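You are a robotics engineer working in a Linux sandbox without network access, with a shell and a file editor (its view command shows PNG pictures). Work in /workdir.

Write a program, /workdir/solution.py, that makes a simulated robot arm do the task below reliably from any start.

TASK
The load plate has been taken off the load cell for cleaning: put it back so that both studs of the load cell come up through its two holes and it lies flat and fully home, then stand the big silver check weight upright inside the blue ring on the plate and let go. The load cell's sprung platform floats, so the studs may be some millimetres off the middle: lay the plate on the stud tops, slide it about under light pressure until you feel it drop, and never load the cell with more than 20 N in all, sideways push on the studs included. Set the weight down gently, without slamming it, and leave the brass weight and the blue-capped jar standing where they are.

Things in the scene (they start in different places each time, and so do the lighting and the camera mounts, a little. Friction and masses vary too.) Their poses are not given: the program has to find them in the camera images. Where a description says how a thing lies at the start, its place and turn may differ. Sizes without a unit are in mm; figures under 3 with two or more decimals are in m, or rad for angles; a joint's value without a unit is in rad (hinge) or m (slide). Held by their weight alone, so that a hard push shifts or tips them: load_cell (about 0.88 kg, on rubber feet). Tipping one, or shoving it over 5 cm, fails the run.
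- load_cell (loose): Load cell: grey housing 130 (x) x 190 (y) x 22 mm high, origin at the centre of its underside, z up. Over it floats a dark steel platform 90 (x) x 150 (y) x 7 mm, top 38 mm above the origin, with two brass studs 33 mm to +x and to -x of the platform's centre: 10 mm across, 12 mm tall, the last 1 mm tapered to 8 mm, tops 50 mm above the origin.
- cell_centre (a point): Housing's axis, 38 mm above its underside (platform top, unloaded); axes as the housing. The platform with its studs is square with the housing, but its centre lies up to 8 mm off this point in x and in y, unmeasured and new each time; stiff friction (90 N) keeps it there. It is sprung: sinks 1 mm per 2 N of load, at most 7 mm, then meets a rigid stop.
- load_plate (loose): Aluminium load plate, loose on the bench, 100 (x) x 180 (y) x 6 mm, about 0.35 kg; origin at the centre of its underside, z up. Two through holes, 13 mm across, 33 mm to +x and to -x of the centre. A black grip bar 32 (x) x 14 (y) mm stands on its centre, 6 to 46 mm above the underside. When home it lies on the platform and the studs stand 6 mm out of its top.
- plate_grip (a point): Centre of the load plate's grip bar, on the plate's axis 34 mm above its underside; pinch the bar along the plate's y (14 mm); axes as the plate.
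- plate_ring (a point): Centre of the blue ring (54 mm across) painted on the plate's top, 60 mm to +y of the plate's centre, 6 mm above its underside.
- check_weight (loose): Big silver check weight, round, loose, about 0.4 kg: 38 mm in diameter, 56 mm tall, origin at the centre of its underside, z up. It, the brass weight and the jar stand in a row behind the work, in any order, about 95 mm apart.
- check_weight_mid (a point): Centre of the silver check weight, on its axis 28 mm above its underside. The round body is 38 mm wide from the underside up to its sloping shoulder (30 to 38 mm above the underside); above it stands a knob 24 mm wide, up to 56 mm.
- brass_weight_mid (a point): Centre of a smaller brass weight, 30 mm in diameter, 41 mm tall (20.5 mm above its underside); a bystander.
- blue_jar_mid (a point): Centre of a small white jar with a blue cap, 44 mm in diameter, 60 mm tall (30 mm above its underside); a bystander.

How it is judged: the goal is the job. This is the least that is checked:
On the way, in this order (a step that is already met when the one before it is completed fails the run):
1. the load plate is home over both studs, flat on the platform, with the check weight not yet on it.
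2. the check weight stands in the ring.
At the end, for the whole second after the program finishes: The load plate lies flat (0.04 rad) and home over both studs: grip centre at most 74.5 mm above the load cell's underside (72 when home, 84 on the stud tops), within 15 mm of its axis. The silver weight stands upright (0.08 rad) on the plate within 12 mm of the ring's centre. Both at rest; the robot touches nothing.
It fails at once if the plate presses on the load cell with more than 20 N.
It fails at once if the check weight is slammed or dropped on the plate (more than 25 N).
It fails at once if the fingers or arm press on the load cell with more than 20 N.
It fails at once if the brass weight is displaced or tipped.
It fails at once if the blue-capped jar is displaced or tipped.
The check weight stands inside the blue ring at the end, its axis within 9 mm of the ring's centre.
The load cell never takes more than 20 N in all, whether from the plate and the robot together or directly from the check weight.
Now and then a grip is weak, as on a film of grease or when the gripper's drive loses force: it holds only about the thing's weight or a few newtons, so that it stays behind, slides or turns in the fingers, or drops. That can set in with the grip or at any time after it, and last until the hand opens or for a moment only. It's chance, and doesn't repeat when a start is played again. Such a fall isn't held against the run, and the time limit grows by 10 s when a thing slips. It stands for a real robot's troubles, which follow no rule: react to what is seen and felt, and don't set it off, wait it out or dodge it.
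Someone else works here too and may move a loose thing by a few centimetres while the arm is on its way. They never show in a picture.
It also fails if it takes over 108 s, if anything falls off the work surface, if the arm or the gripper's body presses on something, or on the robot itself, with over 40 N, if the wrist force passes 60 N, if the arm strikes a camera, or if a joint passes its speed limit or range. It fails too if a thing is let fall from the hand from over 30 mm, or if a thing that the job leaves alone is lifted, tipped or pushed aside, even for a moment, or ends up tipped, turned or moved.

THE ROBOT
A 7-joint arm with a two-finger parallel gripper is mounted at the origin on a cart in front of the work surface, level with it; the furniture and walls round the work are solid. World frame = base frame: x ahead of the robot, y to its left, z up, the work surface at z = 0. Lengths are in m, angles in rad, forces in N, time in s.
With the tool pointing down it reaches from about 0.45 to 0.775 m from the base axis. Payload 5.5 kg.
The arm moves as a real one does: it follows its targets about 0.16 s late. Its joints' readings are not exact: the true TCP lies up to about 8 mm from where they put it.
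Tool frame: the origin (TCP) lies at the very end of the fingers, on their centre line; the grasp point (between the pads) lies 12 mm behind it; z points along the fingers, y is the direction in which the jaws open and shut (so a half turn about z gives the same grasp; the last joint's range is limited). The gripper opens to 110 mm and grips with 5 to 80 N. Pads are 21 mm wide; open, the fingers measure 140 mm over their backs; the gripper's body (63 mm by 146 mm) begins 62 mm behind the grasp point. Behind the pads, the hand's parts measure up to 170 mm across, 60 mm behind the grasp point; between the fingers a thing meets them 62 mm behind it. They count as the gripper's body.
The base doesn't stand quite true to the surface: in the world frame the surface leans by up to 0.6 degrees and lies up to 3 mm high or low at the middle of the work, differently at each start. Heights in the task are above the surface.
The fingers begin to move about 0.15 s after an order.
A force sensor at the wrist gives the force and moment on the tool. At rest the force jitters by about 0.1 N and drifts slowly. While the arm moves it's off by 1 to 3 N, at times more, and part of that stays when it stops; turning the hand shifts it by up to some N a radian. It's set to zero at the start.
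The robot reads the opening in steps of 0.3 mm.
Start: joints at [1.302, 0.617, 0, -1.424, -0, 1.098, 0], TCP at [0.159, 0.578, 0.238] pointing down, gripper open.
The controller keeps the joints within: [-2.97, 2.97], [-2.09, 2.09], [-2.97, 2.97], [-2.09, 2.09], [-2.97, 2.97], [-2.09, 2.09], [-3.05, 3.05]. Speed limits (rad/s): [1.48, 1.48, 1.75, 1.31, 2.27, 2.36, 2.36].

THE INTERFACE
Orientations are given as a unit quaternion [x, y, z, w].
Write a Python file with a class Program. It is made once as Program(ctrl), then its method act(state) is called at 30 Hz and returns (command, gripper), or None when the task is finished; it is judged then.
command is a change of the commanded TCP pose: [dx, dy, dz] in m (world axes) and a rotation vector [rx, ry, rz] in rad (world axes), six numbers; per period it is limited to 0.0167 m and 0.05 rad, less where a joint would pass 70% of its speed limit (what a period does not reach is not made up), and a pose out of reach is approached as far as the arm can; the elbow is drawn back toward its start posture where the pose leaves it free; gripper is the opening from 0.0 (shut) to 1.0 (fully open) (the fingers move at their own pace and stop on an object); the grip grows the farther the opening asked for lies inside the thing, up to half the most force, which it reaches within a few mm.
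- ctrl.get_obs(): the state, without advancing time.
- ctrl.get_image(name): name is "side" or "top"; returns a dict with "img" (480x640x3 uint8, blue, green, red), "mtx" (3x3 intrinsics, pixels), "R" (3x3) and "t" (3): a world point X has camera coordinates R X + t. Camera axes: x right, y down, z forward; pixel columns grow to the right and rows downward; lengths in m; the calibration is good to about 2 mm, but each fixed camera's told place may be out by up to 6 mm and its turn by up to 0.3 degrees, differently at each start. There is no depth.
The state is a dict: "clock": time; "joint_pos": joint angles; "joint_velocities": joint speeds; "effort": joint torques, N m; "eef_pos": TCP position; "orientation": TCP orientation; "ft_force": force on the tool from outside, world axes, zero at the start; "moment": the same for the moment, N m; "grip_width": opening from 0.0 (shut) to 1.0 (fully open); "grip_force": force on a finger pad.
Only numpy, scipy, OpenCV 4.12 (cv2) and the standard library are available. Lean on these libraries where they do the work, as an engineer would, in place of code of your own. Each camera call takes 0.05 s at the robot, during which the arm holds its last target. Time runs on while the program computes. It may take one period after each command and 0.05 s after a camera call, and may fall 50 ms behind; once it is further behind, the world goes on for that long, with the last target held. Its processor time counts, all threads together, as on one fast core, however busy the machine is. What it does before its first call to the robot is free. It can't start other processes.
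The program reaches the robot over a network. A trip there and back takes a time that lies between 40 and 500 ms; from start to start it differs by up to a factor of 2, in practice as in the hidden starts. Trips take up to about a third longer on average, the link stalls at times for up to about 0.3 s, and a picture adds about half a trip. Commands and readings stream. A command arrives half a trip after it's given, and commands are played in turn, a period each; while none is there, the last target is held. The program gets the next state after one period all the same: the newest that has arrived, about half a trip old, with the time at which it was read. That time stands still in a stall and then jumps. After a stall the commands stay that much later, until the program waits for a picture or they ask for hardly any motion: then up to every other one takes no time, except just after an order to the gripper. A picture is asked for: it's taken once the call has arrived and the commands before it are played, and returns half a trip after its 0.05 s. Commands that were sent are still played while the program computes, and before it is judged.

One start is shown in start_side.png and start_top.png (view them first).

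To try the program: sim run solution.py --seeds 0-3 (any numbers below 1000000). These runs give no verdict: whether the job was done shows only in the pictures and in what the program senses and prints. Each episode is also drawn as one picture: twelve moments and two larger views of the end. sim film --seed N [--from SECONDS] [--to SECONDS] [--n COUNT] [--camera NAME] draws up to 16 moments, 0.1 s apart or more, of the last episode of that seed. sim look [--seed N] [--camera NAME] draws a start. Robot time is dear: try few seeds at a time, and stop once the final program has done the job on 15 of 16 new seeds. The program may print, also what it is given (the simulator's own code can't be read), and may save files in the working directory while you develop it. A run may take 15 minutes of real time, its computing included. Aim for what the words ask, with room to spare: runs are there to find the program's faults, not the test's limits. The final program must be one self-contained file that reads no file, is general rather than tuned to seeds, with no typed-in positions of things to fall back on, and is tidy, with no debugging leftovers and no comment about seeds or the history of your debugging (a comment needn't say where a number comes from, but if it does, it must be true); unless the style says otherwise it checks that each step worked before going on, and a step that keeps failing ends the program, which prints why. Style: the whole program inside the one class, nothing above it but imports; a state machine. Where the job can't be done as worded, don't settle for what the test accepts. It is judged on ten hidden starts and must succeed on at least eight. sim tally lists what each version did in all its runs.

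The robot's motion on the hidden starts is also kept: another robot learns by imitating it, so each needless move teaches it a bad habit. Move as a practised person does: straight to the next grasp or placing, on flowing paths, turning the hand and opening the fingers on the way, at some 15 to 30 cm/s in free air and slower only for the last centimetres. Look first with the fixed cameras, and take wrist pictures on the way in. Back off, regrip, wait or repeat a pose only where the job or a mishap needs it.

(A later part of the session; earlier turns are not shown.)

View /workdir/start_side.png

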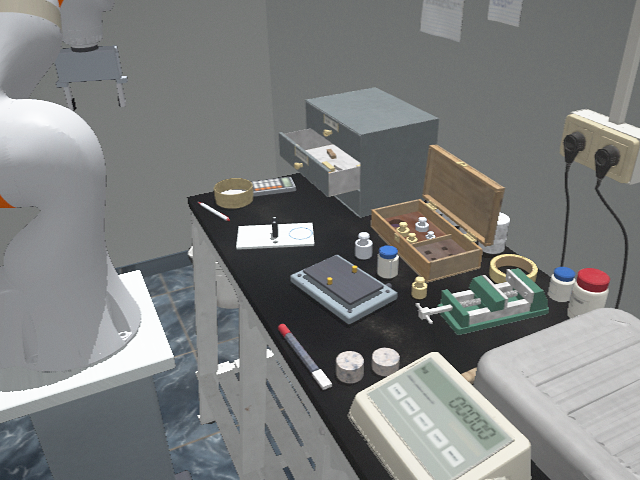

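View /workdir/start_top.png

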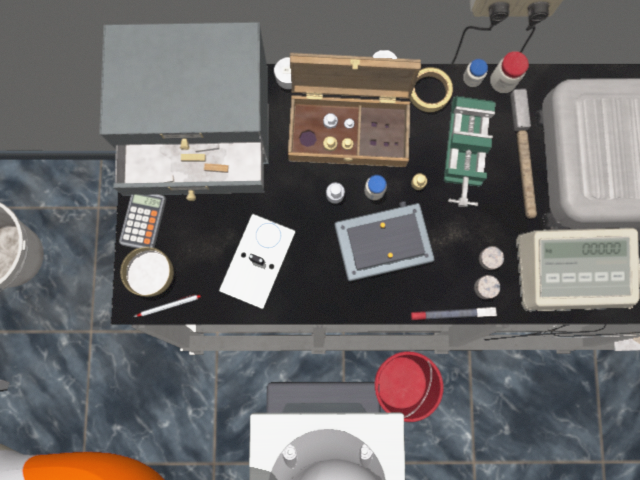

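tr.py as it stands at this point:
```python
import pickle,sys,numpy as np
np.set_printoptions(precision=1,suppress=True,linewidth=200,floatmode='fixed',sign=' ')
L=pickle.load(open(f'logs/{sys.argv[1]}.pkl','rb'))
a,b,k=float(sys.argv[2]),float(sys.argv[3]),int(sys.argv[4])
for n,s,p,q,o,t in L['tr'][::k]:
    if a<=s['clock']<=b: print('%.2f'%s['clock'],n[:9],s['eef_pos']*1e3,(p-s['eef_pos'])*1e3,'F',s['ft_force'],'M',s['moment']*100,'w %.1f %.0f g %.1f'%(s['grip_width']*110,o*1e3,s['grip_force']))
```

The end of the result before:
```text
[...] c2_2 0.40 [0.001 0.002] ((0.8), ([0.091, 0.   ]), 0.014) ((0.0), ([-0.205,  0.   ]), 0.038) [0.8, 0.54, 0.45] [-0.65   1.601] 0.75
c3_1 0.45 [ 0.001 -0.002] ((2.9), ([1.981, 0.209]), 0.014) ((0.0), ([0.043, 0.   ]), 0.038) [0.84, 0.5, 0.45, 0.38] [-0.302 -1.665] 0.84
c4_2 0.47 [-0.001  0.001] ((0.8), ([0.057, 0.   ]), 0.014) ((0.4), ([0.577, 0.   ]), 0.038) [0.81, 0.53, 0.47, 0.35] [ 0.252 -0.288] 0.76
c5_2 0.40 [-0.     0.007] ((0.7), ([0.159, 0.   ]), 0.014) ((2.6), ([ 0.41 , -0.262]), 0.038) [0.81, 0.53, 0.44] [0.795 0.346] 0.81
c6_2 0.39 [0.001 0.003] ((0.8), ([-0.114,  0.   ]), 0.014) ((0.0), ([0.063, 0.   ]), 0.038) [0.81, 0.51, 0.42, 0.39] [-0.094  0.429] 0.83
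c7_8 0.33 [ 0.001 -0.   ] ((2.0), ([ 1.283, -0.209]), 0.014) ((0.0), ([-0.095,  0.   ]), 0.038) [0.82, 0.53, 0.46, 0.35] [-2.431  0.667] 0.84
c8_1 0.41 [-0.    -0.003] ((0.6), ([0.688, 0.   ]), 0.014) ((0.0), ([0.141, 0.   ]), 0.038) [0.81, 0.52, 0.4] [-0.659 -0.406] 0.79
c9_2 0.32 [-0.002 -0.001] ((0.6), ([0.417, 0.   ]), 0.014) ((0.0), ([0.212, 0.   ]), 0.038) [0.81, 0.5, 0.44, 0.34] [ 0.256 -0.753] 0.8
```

```bash
cd /workdir; cat solution.py devtail.py > dev.py; sim run dev.py --seeds 2,3,4,5 | grep -v -E "weights|resid|survey \[|drawn"
```

```text
seed 2: ran (26.24 s, 1.18 s of it while the program computed)
  peaks (forces smoothed over 0.04 s; joint_speed as a share of its limit): {'wrist_N': 5.47, 'joint_speed': 0.53}; upsets: ['load_plate was moved 19 mm at 2.9 s']
  printed:
       0.55 grasp 0.7833 (array([0.0907, 0.    , 0.    ]), np.float64(-0.2053052162641278), 0.014)
    0.55 reach_plate
       3.82 hand -0.007 -0.0134 0.5531
       3.82 recheck cell [-0.001   0.0002  0.      0.      0.      0.002 ] 0.7052 0.7466
       3.82 recheck plate [-0.0068 -0.0056  0.      0.      0.      0.015 ] 0.1419 0.8346
       3.82 wide plate [ 0.0163 -0.005   0.      0.      0.     -0.0022] 0.7432
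       3.82 grasp 0.1774 (array([0.0885, 0.    , 0.    ]), np.float64(-0.2053052162641278), 0.014)
    3.82 grip_plate
       5.42 grip 0.0138 39.9531 [-0.0053  0.0017  0.    ]
    5.42 carry_plate
    7.05 aim_plate
       7.73 held [-0.0023  0.0013  0.      0.      0.      0.0006] 0.6578 -0.0194 0.6396
       7.73 recheck cell [ 0.0003 -0.      0.      0.      0.     -0.0014] 0.795 0.7466
    7.93 lay_plate
       11.21 contact -0.0129 [-0.0002 -0.0018  0.      0.      0.      0.0019] 0.5874 True [-1.0968 -0.4685  8.2265]
       11.21 hand -0.0062 -0.0022 0.6874
       11.60 grasp 0.0 (array([-0.2059,  0.    ,  0.    ]), np.float64(0.0), 0.038)
    11.60 reach_weight
       13.39 hand -0.0055 -0.0095 0.5907
       13.39 recheck plate [-0.0001  0.0021  0.      0.      0.     -0.0106] 0.8486 0.5874
       13.39 recheck weight [0.0003 0.0004 0.     0.     0.     0.    ] 0.7797 0.7811
    13.39 grip_weight
       14.87 grip 0.0359 39.9908 [-0.0055  0.0026 -0.0027]
    14.87 carry_weight
    16.36 set_weight
       17.06 recheck plate [-0.0006  0.0001  0.      0.      0.     -0.0018] 0.5516 0.5874
       18.66 set True -0.0111 [-0.5257  0.8416  4.6986]
    19.85 verify
       20.55 final [0.0015 0.0044 0.     0.     0.     0.    ] 0.5162 0.5274
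       23.15 CHECK
       23.86 recheck cell [-0.      0.0001  0.      0.      0.     -0.0006] 0.8091 0.7466
       23.86 TRUTH weight-ring [-14.6366 -85.4237  18.9501]
    log 29198
seed 3: ran (25.67 s, 0.47 s of it while the program computed)
  peaks (forces smoothed over 0.04 s; joint_speed as a share of its limit): {'wrist_N': 5.48, 'joint_speed': 0.53}; upsets: ['load_plate was moved 25 mm at 2.3 s']
  printed:
       0.35 grasp 2.8711 (array([1.9808, 0.2094, 0.    ]), np.float64(0.04312387303228517), 0.014)
    0.35 reach_plate
       3.77 hand -0.0076 -0.0062 0.4363
       3.77 recheck cell [ 0.     -0.0001  0.      0.      0.     -0.0003] 0.8402 0.8382
       3.77 recheck plate [-0.0007 -0.0047  0.      0.      0.      0.0063] 0.1315 0.8175
       3.77 wide plate [-0.0123  0.0212  0.      0.      0.      0.0083] 0.7173
       3.77 grasp 1.2724 (array([1.9891, 0.    , 0.    ]), np.float64(0.04312387303228517), 0.014)
    3.77 grip_plate
       5.26 grip 0.0138 39.985 [-0.0057  0.0023  0.    ]
    5.26 carry_plate
    7.99 aim_plate
       8.57 held [ 0.0049 -0.0059  0.      0.      0.      0.0009] 0.695 -0.0243 0.7182
       8.57 recheck cell [ 0.     -0.0001  0.      0.      0.     -0.0005] 0.8036 0.8382
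    8.80 lay_plate
       10.10 contact -0.0009 [ 0.0078  0.007   0.      0.      0.     -0.0033] 0.5026 False [-1.0619  0.5911  7.4517]
       10.10 on tops [-0.0003 -0.0009  0.      0.      0.     -0.0025] 0.6348
       10.10 recheck cell [ 0.      0.0001  0.      0.      0.     -0.0001] 0.8024 0.8382
    10.10 slide_plate
       10.57 slid -0.0018 [0.7141 1.2583 1.4973] [0. 0.]
    10.57 lay_plate
       11.08 contact -0.0049 [0.0048 0.0085 0.     0.     0.     0.006 ] 0.6034 True [0.6016 4.5166 0.6223]
       11.08 on tops [-0.003  -0.0062  0.      0.      0.      0.0026] 0.6042
       11.08 recheck cell [-0.     -0.0002  0.      0.      0.     -0.0018] 0.8053 0.8382
    11.08 slide_plate
       11.43 slid -0.0017 [-0.2444  1.8787  0.3718] [-0.0021 -0.0044]
    11.43 lay_plate
       12.31 contact -0.0067 [ 0.0014  0.0015  0.      0.      0.     -0.0061] 0.5895 True [-0.9376 -0.8833  7.7406]
       12.31 hand -0.0064 -0.0001 0.6147
       12.61 grasp 0.0177 (array([0.0427, 0.    , 0.    ]), np.float64(0.0), 0.038)
    12.61 reach_weight
       14.40 hand -0.0074 -0.0044 0.5301
       14.40 recheck plate [ 0.0011 -0.0013  0.      0.      0.      0.013 ] 0.7546 0.5895
       14.40 recheck weight [-0.0001 -0.0003  0.      0.      0.      0.    ] 0.7739 0.831
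    14.40 grip_weight
       15.63 grip 0.0362 41.5467 [-0.0027  0.0094 -0.0047]
    15.63 carry_weight
    17.13 set_weight
       17.57 recheck plate [ 0.0009 -0.0005  0.      0.      0.      0.0119] 0.7304 0.5895
       18.94 set True -0.0124 [-0.4656  0.7404  4.9956]
    19.98 verify
       20.33 final [-0.0022 -0.0039  0.      0.      0.      0.    ] 0.6074 0.6074
       23.07 CHECK
       23.48 recheck cell [-0.0001 -0.0004  0.      0.      0.     -0.0004] 0.8229 0.8382
    24.3 s: the check weight is not to be seen.
    check failed
    log 19851
seed 4: ran (25.89 s, 0.37 s of it while the program computed)
  peaks (forces smoothed over 0.04 s; joint_speed as a share of its limit): {'wrist_N': 5.44, 'joint_speed': 0.38}
  printed:
       0.50 grasp 0.7818 (array([0.0566, 0.    , 0.    ]), np.float64(-0.20863508715121679), 0.014)
    0.50 reach_plate
       3.95 hand -0.0009 -0.0049 0.5365
       3.95 recheck cell [ 0.     -0.      0.      0.      0.     -0.0009] 0.7677 0.7632
       3.95 recheck plate [-0.0003  0.0004  0.      0.      0.     -0.0016] 0.8373 0.8903
    3.95 grip_plate
       5.61 grip 0.0138 39.9733 [-0.0007  0.0002  0.    ]
    5.61 carry_plate
    7.42 aim_plate
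       8.29 held [-0.0038 -0.0051  0.      0.      0.     -0.0058] 0.7975 -0.0026 0.7966
       8.29 recheck cell [ 0.0009 -0.0002  0.      0.      0.     -0.007 ] 0.711 0.7632
    8.53 lay_plate
       11.21 contact -0.012 [ 0.0008 -0.0003  0.      0.      0.      0.01  ] 0.7875 True [-1.5427  0.1626  7.9977]
       11.21 hand -0.0011 0.0046 0.6395
       11.58 grasp 0.4087 (array([0.5825, 0.    , 0.    ]), np.float64(0.0), 0.038)
    11.58 reach_weight
       13.39 hand -0.0021 -0.0023 0.5489
       13.39 recheck plate [-0.0005 -0.0003  0.      0.      0.     -0.0034] 0.7626 0.7875
       13.39 recheck weight [0.001  0.0019 0.     0.     0.     0.    ] 0.5192 0.8089
       13.39 wide weight [0.001  0.0019 0.     0.     0.     0.    ] 0.519
    13.39 grip_weight
       14.78 grip 0.0362 40.0021 [0.0015 0.0057 0.0015]
    14.78 carry_weight
    16.12 set_weight
       16.89 recheck plate [-0.0003 -0.0001  0.      0.      0.     -0.0002] 0.8315 0.7875
       18.39 set True -0.0112 [-0.663   0.3031  4.9392]
    19.46 verify
       19.99 final [-0.0013  0.0008  0.      0.      0.      0.    ] 0.4735 0.4735
       23.02 CHECK
       23.63 recheck cell [-0.0005  0.0002  0.      0.      0.      0.0038] 0.7445 0.7632
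    24.4 s: the check weight is not to be seen.
    check failed
    log 21197
seed 5: ran (33.65 s, 2.17 s of it while the program computed)
  peaks (forces smoothed over 0.04 s; joint_speed as a share of its limit): {'wrist_N': 5.53, 'joint_speed': 0.49}
  printed:
       0.48 grasp 0.7351 (array([0.1587, 0.    , 0.    ]), np.float64(3.0279380643990423), 0.014)
    0.48 reach_plate
       3.98 hand -0.0015 -0.0085 0.5623
       3.98 recheck cell [-0.0001  0.      0.      0.      0.      0.0006] 0.8196 0.8149
       3.98 recheck plate [-0.0002  0.0005  0.      0.      0.     -0.0012] 0.8277 0.8417
    3.98 grip_plate
       5.31 grip 0.0138 39.9909 [-0.0012  0.0004  0.    ]
    5.31 carry_plate
    6.5 s: the plate slipped out.
       6.45 grasp 0.1824 (array([0.1587, 0.    , 0.    ]), np.float64(3.0279380643990423), 0.014)
    6.45 reach_plate
       7.26 hand -0.0062 -0.0044 0.5656
       7.26 recheck cell [-0.0001 -0.0001  0.      0.      0.     -0.0003] 0.8184 0.8149
       7.26 recheck plate [ 0.0001 -0.0026  0.      0.      0.     -0.0203] 0.8274 0.8417
    7.26 grip_plate
       8.62 grip 0.0138 39.9943 [-0.0035  0.0011  0.    ]
    8.62 carry_plate
    10.38 aim_plate
       11.00 held [-0.0019 -0.0017  0.      0.      0.     -0.0039] 0.8379 -0.0007 0.8381
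       11.00 recheck cell [-0.0003  0.      0.      0.      0.      0.0027] 0.7825 0.8149
    11.19 lay_plate
       13.01 contact -0.0024 [0.0066 0.0115 0.     0.     0.     0.005 ] 0.8237 False [-1.5569  0.6847  7.7454]
       13.01 on tops [-0.0005 -0.0033  0.      0.      0.      0.0118] 0.8225
       13.01 recheck cell [-0.0001 -0.0002  0.      0.      0.      0.0033] 0.7823 0.8149
    13.01 slide_plate
       13.41 slid -0.0016 [-1.0488  0.2944  2.5263] [-0.0002 -0.0013]
    13.41 lay_plate
       14.99 contact -0.0112 [-0.0004  0.0013  0.      0.      0.     -0.0197] 0.8179 True [1.4292 0.1448 7.5899]
       14.99 hand -0.0018 -0.0016 0.6115
       15.39 grasp 2.5546 (array([ 0.4059, -0.2618,  0.    ]), np.float64(0.0), 0.038)
    15.39 reach_weight
       17.56 hand -0.0021 -0.0074 0.5162
       17.56 recheck plate [ 0.0001  0.0012  0.      0.      0.     -0.0019] 0.8331 0.8179
       17.56 recheck weight [-0.0003 -0.0004  0.      0.      0.      0.    ] 0.7703 0.8203
    17.56 grip_weight
       19.03 grip 0.0362 39.9848 [-0.0006  0.0033 -0.0036]
    19.03 carry_weight
    21.19 set_weight
       21.85 recheck plate [0.0002 0.0038 0.     0.     0.     0.0055] 0.6254 0.8179
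       21.85 wide plate [-0.0004 -0.0033  0.      0.      0.     -0.0037] 0.6988
       21.85 recheck cell [-0.0002 -0.0002  0.      0.      0.     -0.0013] 0.7877 0.8149
       23.89 set True -0.0138 [-1.6112 -0.3208  5.2632]
    24.98 verify
       25.52 final [-0.0053 -0.0063  0.      0.      0.      0.    ] 0.5313 0.5313
       29.08 CHECK
       29.68 recheck cell [-0.0001 -0.      0.      0.      0.      0.0012] 0.8171 0.8149
    32.2 s: the check weight is not to be seen.
    check failed
    log 20605
4 run
```

```bash
cd /workdir; python3 tr.py 19851 9.3 12.5 2; python3 tr.py 20605 5.1 7 2;  python3 - <<'E'
import pickle,cv2,numpy as np
ims=[[],[],[]]
for k in (29198,19851,21197,20605):
  L=pickle.load(open(f'logs/{k}.pkl','rb'));R=L['vars']['ring']
  for j,i in enumerate((-3,-2,-1)):
    n,r,_=L['img'][i];u=r['mtx']@(r['R']@(R-L['vars']['shift'][n]+[0,0,.02])+r['t']);u=(u[:2]/u[2]).astype(int)
    ims[j].append(cv2.resize(r['img'][u[1]-32:u[1]+32,u[0]-40:u[0]+40],None,fx=6,fy=6,interpolation=cv2.INTER_CUBIC))
  print([n for n in L['notes'] if n[1][0]=='weights'][-1])
cv2.imwrite('z.png',np.vstack([np.hstack(i) for i in ims]))
E
```

View /workdir/z.png

```text
9.30 lay_plate [496.3 -80.1  76.6] [ 0.1  0.0 -4.0] F [-0.2 -0.4 -3.1] M [ 2.0  2.8  0.4] w 13.8 0 g 40.0
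9.36 lay_plate [496.3 -80.1  75.8] [ 0.1  0.0 -4.1] F [-0.3 -0.3 -3.3] M [ 2.0  2.8  0.1] w 13.8 0 g 40.0
9.43 lay_plate [496.3 -80.1  74.7] [ 0.1 -0.0 -4.1] F [-0.3 -0.3 -3.3] M [ 1.7  2.7  0.3] w 13.8 0 g 40.0
9.49 lay_plate [496.2 -80.1  73.9] [ 0.1 -0.0 -4.1] F [-0.1 -0.4 -3.2] M [ 2.1  1.5  0.1] w 13.8 0 g 40.0
9.57 lay_plate [496.2 -80.1  72.9] [ 0.1 -0.0 -4.0] F [ 0.1 -0.5 -3.0] M [ 1.2  2.0  0.6] w 13.8 0 g 40.0
9.63 lay_plate [496.2 -80.1  71.9] [ 0.1 -0.0 -4.1] F [-0.1 -0.2 -3.3] M [ 2.5  1.7  0.3] w 13.8 0 g 40.0
9.70 lay_plate [496.2 -80.1  71.0] [ 0.1 -0.0 -3.6] F [-0.3 -0.4 -2.4] M [ 3.1  2.6  0.6] w 13.8 0 g 40.0
9.77 lay_plate [496.3 -80.1  70.1] [ 0.1 -0.0 -2.7] F [-0.3 -0.2 -0.6] M [ 5.4  7.2  0.2] w 13.8 0 g 40.0
9.83 lay_plate [496.3 -80.1  69.3] [ 0.1 -0.0 -2.0] F [-0.7 -0.2  0.8] M [  8.8  11.6   0.3] w 13.8 0 g 40.0
10.10 slide_pla [496.3 -80.1  67.4] [ 0.1  0.2  0.7] F [-1.1  0.3  3.8] M [ 16.6  18.7   1.3] w 13.8 0 g 40.0
10.17 slide_pla [496.3 -80.1  67.3] [ 0.3  0.7  1.4] F [-1.2  0.2  4.2] M [ 17.5  19.3   1.4] w 13.8 0 g 40.0
10.24 slide_pla [496.3 -80.1  67.2] [ 0.3  0.9  1.5] F [-1.2  0.1  4.2] M [ 16.7  20.7   1.3] w 13.8 0 g 40.0
10.31 slide_pla [496.3 -80.0  67.4] [ 0.3  0.9  1.3] F [-1.7 -0.6  3.5] M [ 2.8 25.0 -0.5] w 13.8 0 g 40.0
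10.38 slide_pla [496.4 -79.9  67.9] [ 0.3  0.7  0.8] F [-1.3 -1.2  2.8] M [-15.9  17.6  -1.7] w 13.8 0 g 40.0
10.44 slide_pla [496.6 -79.6  68.3] [ 0.1  0.4  0.4] F [-0.9 -0.9  1.7] M [-8.7  2.8 -2.7] w 13.8 0 g 40.0
10.51 slide_pla [496.6 -79.4  68.5] [ 0.0  0.2  0.2] F [-0.7 -0.4  1.1] M [ 0.3 -7.0 -4.7] w 13.8 0 g 40.0
10.57 lay_plate [496.7 -79.2  68.6] [-0.0  0.1 -0.9] F [ 0.7  1.0 -2.1] M [ 34.4 -24.6   3.9] w 13.8 0 g 40.0
10.63 lay_plate [496.7 -79.1  68.6] [ 0.0 -0.1 -2.7] F [-0.0  1.9 -0.6] M [ 48.6 -10.0   7.4] w 13.8 0 g 40.0
10.70 lay_plate [496.7 -79.1  68.6] [-0.0 -0.1 -2.7] F [ 0.1  1.5 -0.5] M [ 43.3 -10.5   6.6] w 13.8 0 g 40.0
10.78 lay_plate [496.7 -79.0  68.5] [-0.0 -0.1 -2.4] F [-0.2  1.6  0.1] M [44.6 -6.2  6.9] w 13.8 0 g 40.0
10.84 lay_plate [496.7 -79.0  67.8] [-0.0 -0.1 -2.0] F [-0.4  2.3  0.8] M [ 59.6 -10.3   3.2] w 13.8 0 g 40.0
11.08 slide_pla [496.6 -78.8  65.9] [ 0.2 -0.1 -1.3] F [ 0.6  4.2 -3.0] M [101.9 -12.0  19.1] w 13.8 0 g 40.0
11.19 slide_pla [496.6 -78.8  65.7] [ 0.4  0.4 -1.9] F [ 0.4  4.3 -2.3] M [103.0 -11.2  19.2] w 13.8 0 g 40.0
11.26 slide_pla [496.6 -78.8  65.6] [ 0.6  0.9 -1.8] F [ 0.3  4.1 -2.2] M [103.7 -10.5  19.1] w 13.8 0 g 40.0
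11.32 slide_pla [496.6 -78.8  65.3] [ 0.8  1.3 -1.8] F [ 0.1  3.7 -2.3] M [94.0 -6.6 17.9] w 13.8 0 g 40.0
11.39 slide_pla [496.7 -78.6  64.6] [ 0.8  1.3 -2.2] F [-0.1  2.4 -3.0] M [ 64.2   1.7  12.0] w 13.8 0 g 40.0
11.45 lay_plate [496.8 -78.4  64.2] [ 0.7  1.0 -3.7] F [-0.4  1.1 -3.3] M [ 31.5   4.7   6.5] w 13.8 0 g 40.0
11.53 lay_plate [497.1 -78.1  63.9] [ 0.5  0.7 -4.2] F [-0.1 -0.3 -3.4] M [ 1.8  1.2  0.5] w 13.8 0 g 40.0
11.59 lay_plate [497.2 -77.8  63.4] [ 0.3  0.4 -4.1] F [-0.2 -0.2 -3.3] M [ 2.6  2.2  0.6] w 13.8 0 g 40.0
11.66 lay_plate [497.4 -77.5  62.5] [ 0.2  0.2 -4.0] F [ 0.1 -0.3 -3.2] M [ 2.4  1.7  0.2] w 13.8 0 g 40.0
11.72 lay_plate [497.4 -77.4  61.3] [ 0.1  0.1 -4.3] F [-0.1 -0.2 -3.7] M [ 2.0  1.6  1.1] w 13.8 0 g 40.0
11.79 lay_plate [497.4 -77.4  60.4] [ 0.1  0.0 -4.2] F [-0.3 -0.3 -3.6] M [ 1.8  2.6 -0.0] w 13.8 0 g 40.0
11.86 lay_plate [497.4 -77.3  59.6] [ 0.1  0.0 -3.7] F [-0.1 -0.5 -2.5] M [ 6.2  4.8  2.1] w 13.8 0 g 40.0
11.93 lay_plate [497.5 -77.3  58.7] [ 0.1  0.0 -2.8] F [-0.2 -0.6 -0.7] M [ 11.6   8.0   2.4] w 13.8 0 g 40.0
11.99 lay_plate [497.5 -77.3  57.7] [ 0.1  0.0 -2.2] F [-0.4 -0.9  0.5] M [ 15.3  11.0   2.8] w 13.8 0 g 40.0
12.06 lay_plate [497.5 -77.4  56.9] [ 0.0  0.0 -1.5] F [-0.7 -1.2  1.8] M [ 19.9  14.6   2.7] w 13.8 0 g 40.0
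12.34 lay_plate [497.5 -77.4  55.6] [ 0.0  0.0 -0.2] F [-1.1 -1.3  4.1] M [ 29.8  22.7   4.1] w 13.8 48 g 40.0
12.41 lay_plate [497.5 -77.4  55.6] [ 0.0  0.0 -0.1] F [-1.0 -1.3  4.3] M [ 29.7  23.7   3.9] w 13.8 48 g 40.0
12.47 lay_plate [497.5 -77.4  55.5] [ 0.0  0.1 -0.1] F [-1.2 -1.3  4.4] M [ 26.4  24.7   3.4] w 13.8 48 g 40.0
5.10 grip_plat [ 430.0  106.4   22.2] [ 0.0  0.0 -0.2] F [ 0.5  0.2 -0.0] M [ 0.3 -2.4  1.3] w 48.0 0 g 0.0
5.17 grip_plat [ 430.0  106.4   22.1] [-0.0  0.0 -0.1] F [ 0.4  0.0  0.2] M [ 0.5 -2.0  0.7] w 48.0 0 g 0.0
5.25 grip_plat [ 430.0  106.4   22.0] [ 0.0  0.0 -0.0] F [ 0.4  0.0  0.2] M [ 0.2 -2.4  0.8] w 30.9 0 g 0.0
5.31 carry_pla [ 430.0  106.5   22.0] [ 0.0 -0.0  0.5] F [-0.4 -1.6  1.4] M [ 43.3  15.5   1.8] w 13.8 0 g 40.0
5.38 carry_pla [ 430.0  106.4   22.0] [-0.0 -0.0  4.5] F [ 0.2 -0.4  1.4] M [ 35.0   5.4   3.0] w 13.8 0 g 40.0
5.45 carry_pla [ 430.0  106.4   22.0] [-0.0 -0.0 11.5] F [ 0.3 -0.5  1.4] M [ 34.9   5.6   2.9] w 13.8 0 g 40.0
5.51 carry_pla [ 430.0  106.4   22.0] [ 0.0 -0.0 20.7] F [ 0.3 -0.5 -0.2] M [ 23.4   5.3   5.9] w 13.8 0 g 19.3
5.57 carry_pla [ 429.9  106.5   22.1] [ 0.1 -0.0 31.1] F [ 0.4 -0.2 -1.5] M [ 22.1   3.5   4.4] w 13.8 0 g 13.1
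5.65 carry_pla [ 429.9  106.5   23.4] [ 0.1 -0.0 40.5] F [ 0.1  0.2 -2.7] M [ 27.0   1.5   2.1] w 13.8 0 g 12.7
5.71 carry_pla [ 429.9  106.4   26.1] [ 0.6 -0.8 47.9] F [ 0.6 -0.2 -2.1] M [15.2 -1.0  1.8] w 13.8 0 g 12.7
5.78 carry_pla [ 429.9  106.4   31.6] [ 2.7 -4.9 51.1] F [ 0.5 -0.6 -2.1] M [-4.1 -2.8  1.7] w 13.8 0 g 12.7
5.85 carry_pla [ 430.0  106.4   40.2] [  6.4 -12.1  48.7] F [ 1.1 -1.3 -1.0] M [-14.0  -4.2   1.1] w 13.8 0 g 12.7
5.92 carry_pla [ 430.1  106.5   49.4] [ 11.1 -21.1  42.4] F [-0.1 -0.1  0.1] M [ 1.7 -0.9  0.5] w 5.6 0 g 0.0
5.97 carry_pla [ 430.2  106.4   58.1] [ 14.5 -27.7  33.9] F [ 0.0  0.3  0.0] M [ 4.2 -1.0  0.8] w 1.8 0 g 0.0
6.05 carry_pla [ 431.1  105.0   69.0] [ 15.3 -29.4  23.0] F [ 0.4  0.3  0.3] M [ 6.8 -0.1  1.3] w 0.6 0 g 0.0
6.12 carry_pla [ 432.9  101.5   77.5] [ 13.4 -26.0  14.5] F [-0.2  1.7  0.2] M [ 11.0   2.6   1.0] w 0.6 48 g 0.0
6.18 carry_pla [ 436.1   95.8   84.0] [ 10.3 -20.2   8.0] F [ 0.3 -0.2  1.3] M [ 4.0  1.2  0.6] w 0.6 48 g 0.0
6.24 carry_pla [ 439.2   89.8   87.7] [  7.1 -14.3   4.3] F [ 0.3 -0.2  0.6] M [-0.3 -4.2  1.7] w 0.6 48 g 0.0
6.30 carry_pla [ 442.1   84.3   89.8] [ 4.3 -8.8  2.2] F [ 0.3 -1.2  0.3] M [-6.6 -5.9  0.4] w 0.6 48 g 0.0
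6.38 carry_pla [ 444.4   79.6   91.0] [ 1.9 -4.1  1.0] F [ 1.0 -1.0  0.2] M [-7.6 -5.1  0.5] w 0.6 48 g 0.0
6.45 reach_pla [ 445.5   77.2   91.6] [ 0.6 -1.3  0.1] F [ 0.7 -0.6 -0.2] M [-1.4 -3.7  1.6] w 7.4 48 g 0.0
6.51 reach_pla [ 445.9   76.4   91.8] [-1.3  2.4 -1.9] F [ 0.9 -0.4 -0.1] M [-0.2 -4.5  2.9] w 26.2 48 g 0.0
6.58 reach_pla [ 446.1   75.9   91.9] [-4.2  7.9 -5.2] F [ 0.7 -0.2 -0.0] M [ 0.5 -2.5  1.3] w 42.4 48 g 0.0
6.64 reach_pla [ 446.2   75.7   92.0] [-7.4 14.1 -9.2] F [ 0.6 -0.1 -0.1] M [ 0.2 -2.5  0.3] w 46.6 48 g 0.0
6.72 reach_pla [ 446.3   75.7   91.9] [-10.8  20.3 -13.2] F [ 0.7 -0.7  0.3] M [-1.8 -4.7  1.2] w 47.7 48 g 0.0
6.78 reach_pla [ 445.9   76.4   91.5] [-13.3  25.1 -16.2] F [ 0.6 -1.2  0.3] M [-6.3 -6.0  0.2] w 48.0 48 g 0.0
6.85 reach_pla [ 444.6   78.9   89.8] [-14.0  26.3 -17.0] F [ 1.3 -0.8 -0.2] M [-5.0 -4.7  0.8] w 48.0 48 g 0.0
6.91 reach_pla [ 442.8   82.3   87.6] [-12.8  24.1 -15.6] F [ 1.0 -0.7 -0.0] M [-3.8 -6.4  1.3] w 48.0 48 g 0.0
(10, ('weights', [(0.58, 'weight on plate', array([ 0.48687947, -0.05648014,  0.0593    ,  0.        ,  1.57079633,
        1.3962634 ])), (0.57, 'weight on plate', array([ 0.49069973, -0.03781437,  0.0403    ,  0.        ,  0.        ,
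        0.        ])), (0.57, 'weight on plate', array([ 0.50837297, -0.04233882,  0.0593    ,  0.        ,  1.57079633,
        2.7925268 ])), (0.55, 'weight on plate', array([ 0.49451999, -0.0221486 ,  0.0593    ,  0.        ,  1.57079633,
        4.53785606]))]))
(12, ('weights', [(0.51, 'weight', array([ 0.41383687, -0.35309559,  0.        ,  0.        ,  0.        ,
        0.        ])), (0.45, 'weight', array([ 0.47609837, -0.36294174,  0.        ,  0.        ,  0.        ,
        0.        ])), (0.38, 'weight', array([ 0.78328743, -0.01485905,  0.        ,  0.        ,  0.        ,
        0.        ]))]))
(10, ('weights', [(0.53, 'weight', array([ 0.40979107, -0.34642668,  0.        ,  0.        ,  0.        ,
        0.        ])), (0.47, 'weight', array([ 0.47196303, -0.35737852,  0.        ,  0.        ,  0.        ,
        0.        ])), (0.35, 'weight', array([ 0.78088471, -0.00997595,  0.        ,  0.        ,  0.        ,
        0.        ]))]))
(12, ('weights', [(0.54, 'weight on plate', array([ 0.55032616, -0.11069417,  0.0403    ,  0.        ,  0.        ,
        0.        ])), (0.53, 'weight', array([ 0.41117514, -0.34398652,  0.        ,  0.        ,  0.        ,
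        0.        ])), (0.51, 'weight on plate', array([ 0.52432616, -0.19874672,  0.0593    ,  0.        ,  1.57079633,
        1.04719755])), (0.5, 'weight on plate', array([ 0.5285059 , -0.20135994,  0.0593    ,  0.        ,  1.57079633,
        1.3962634 ]))]))
```

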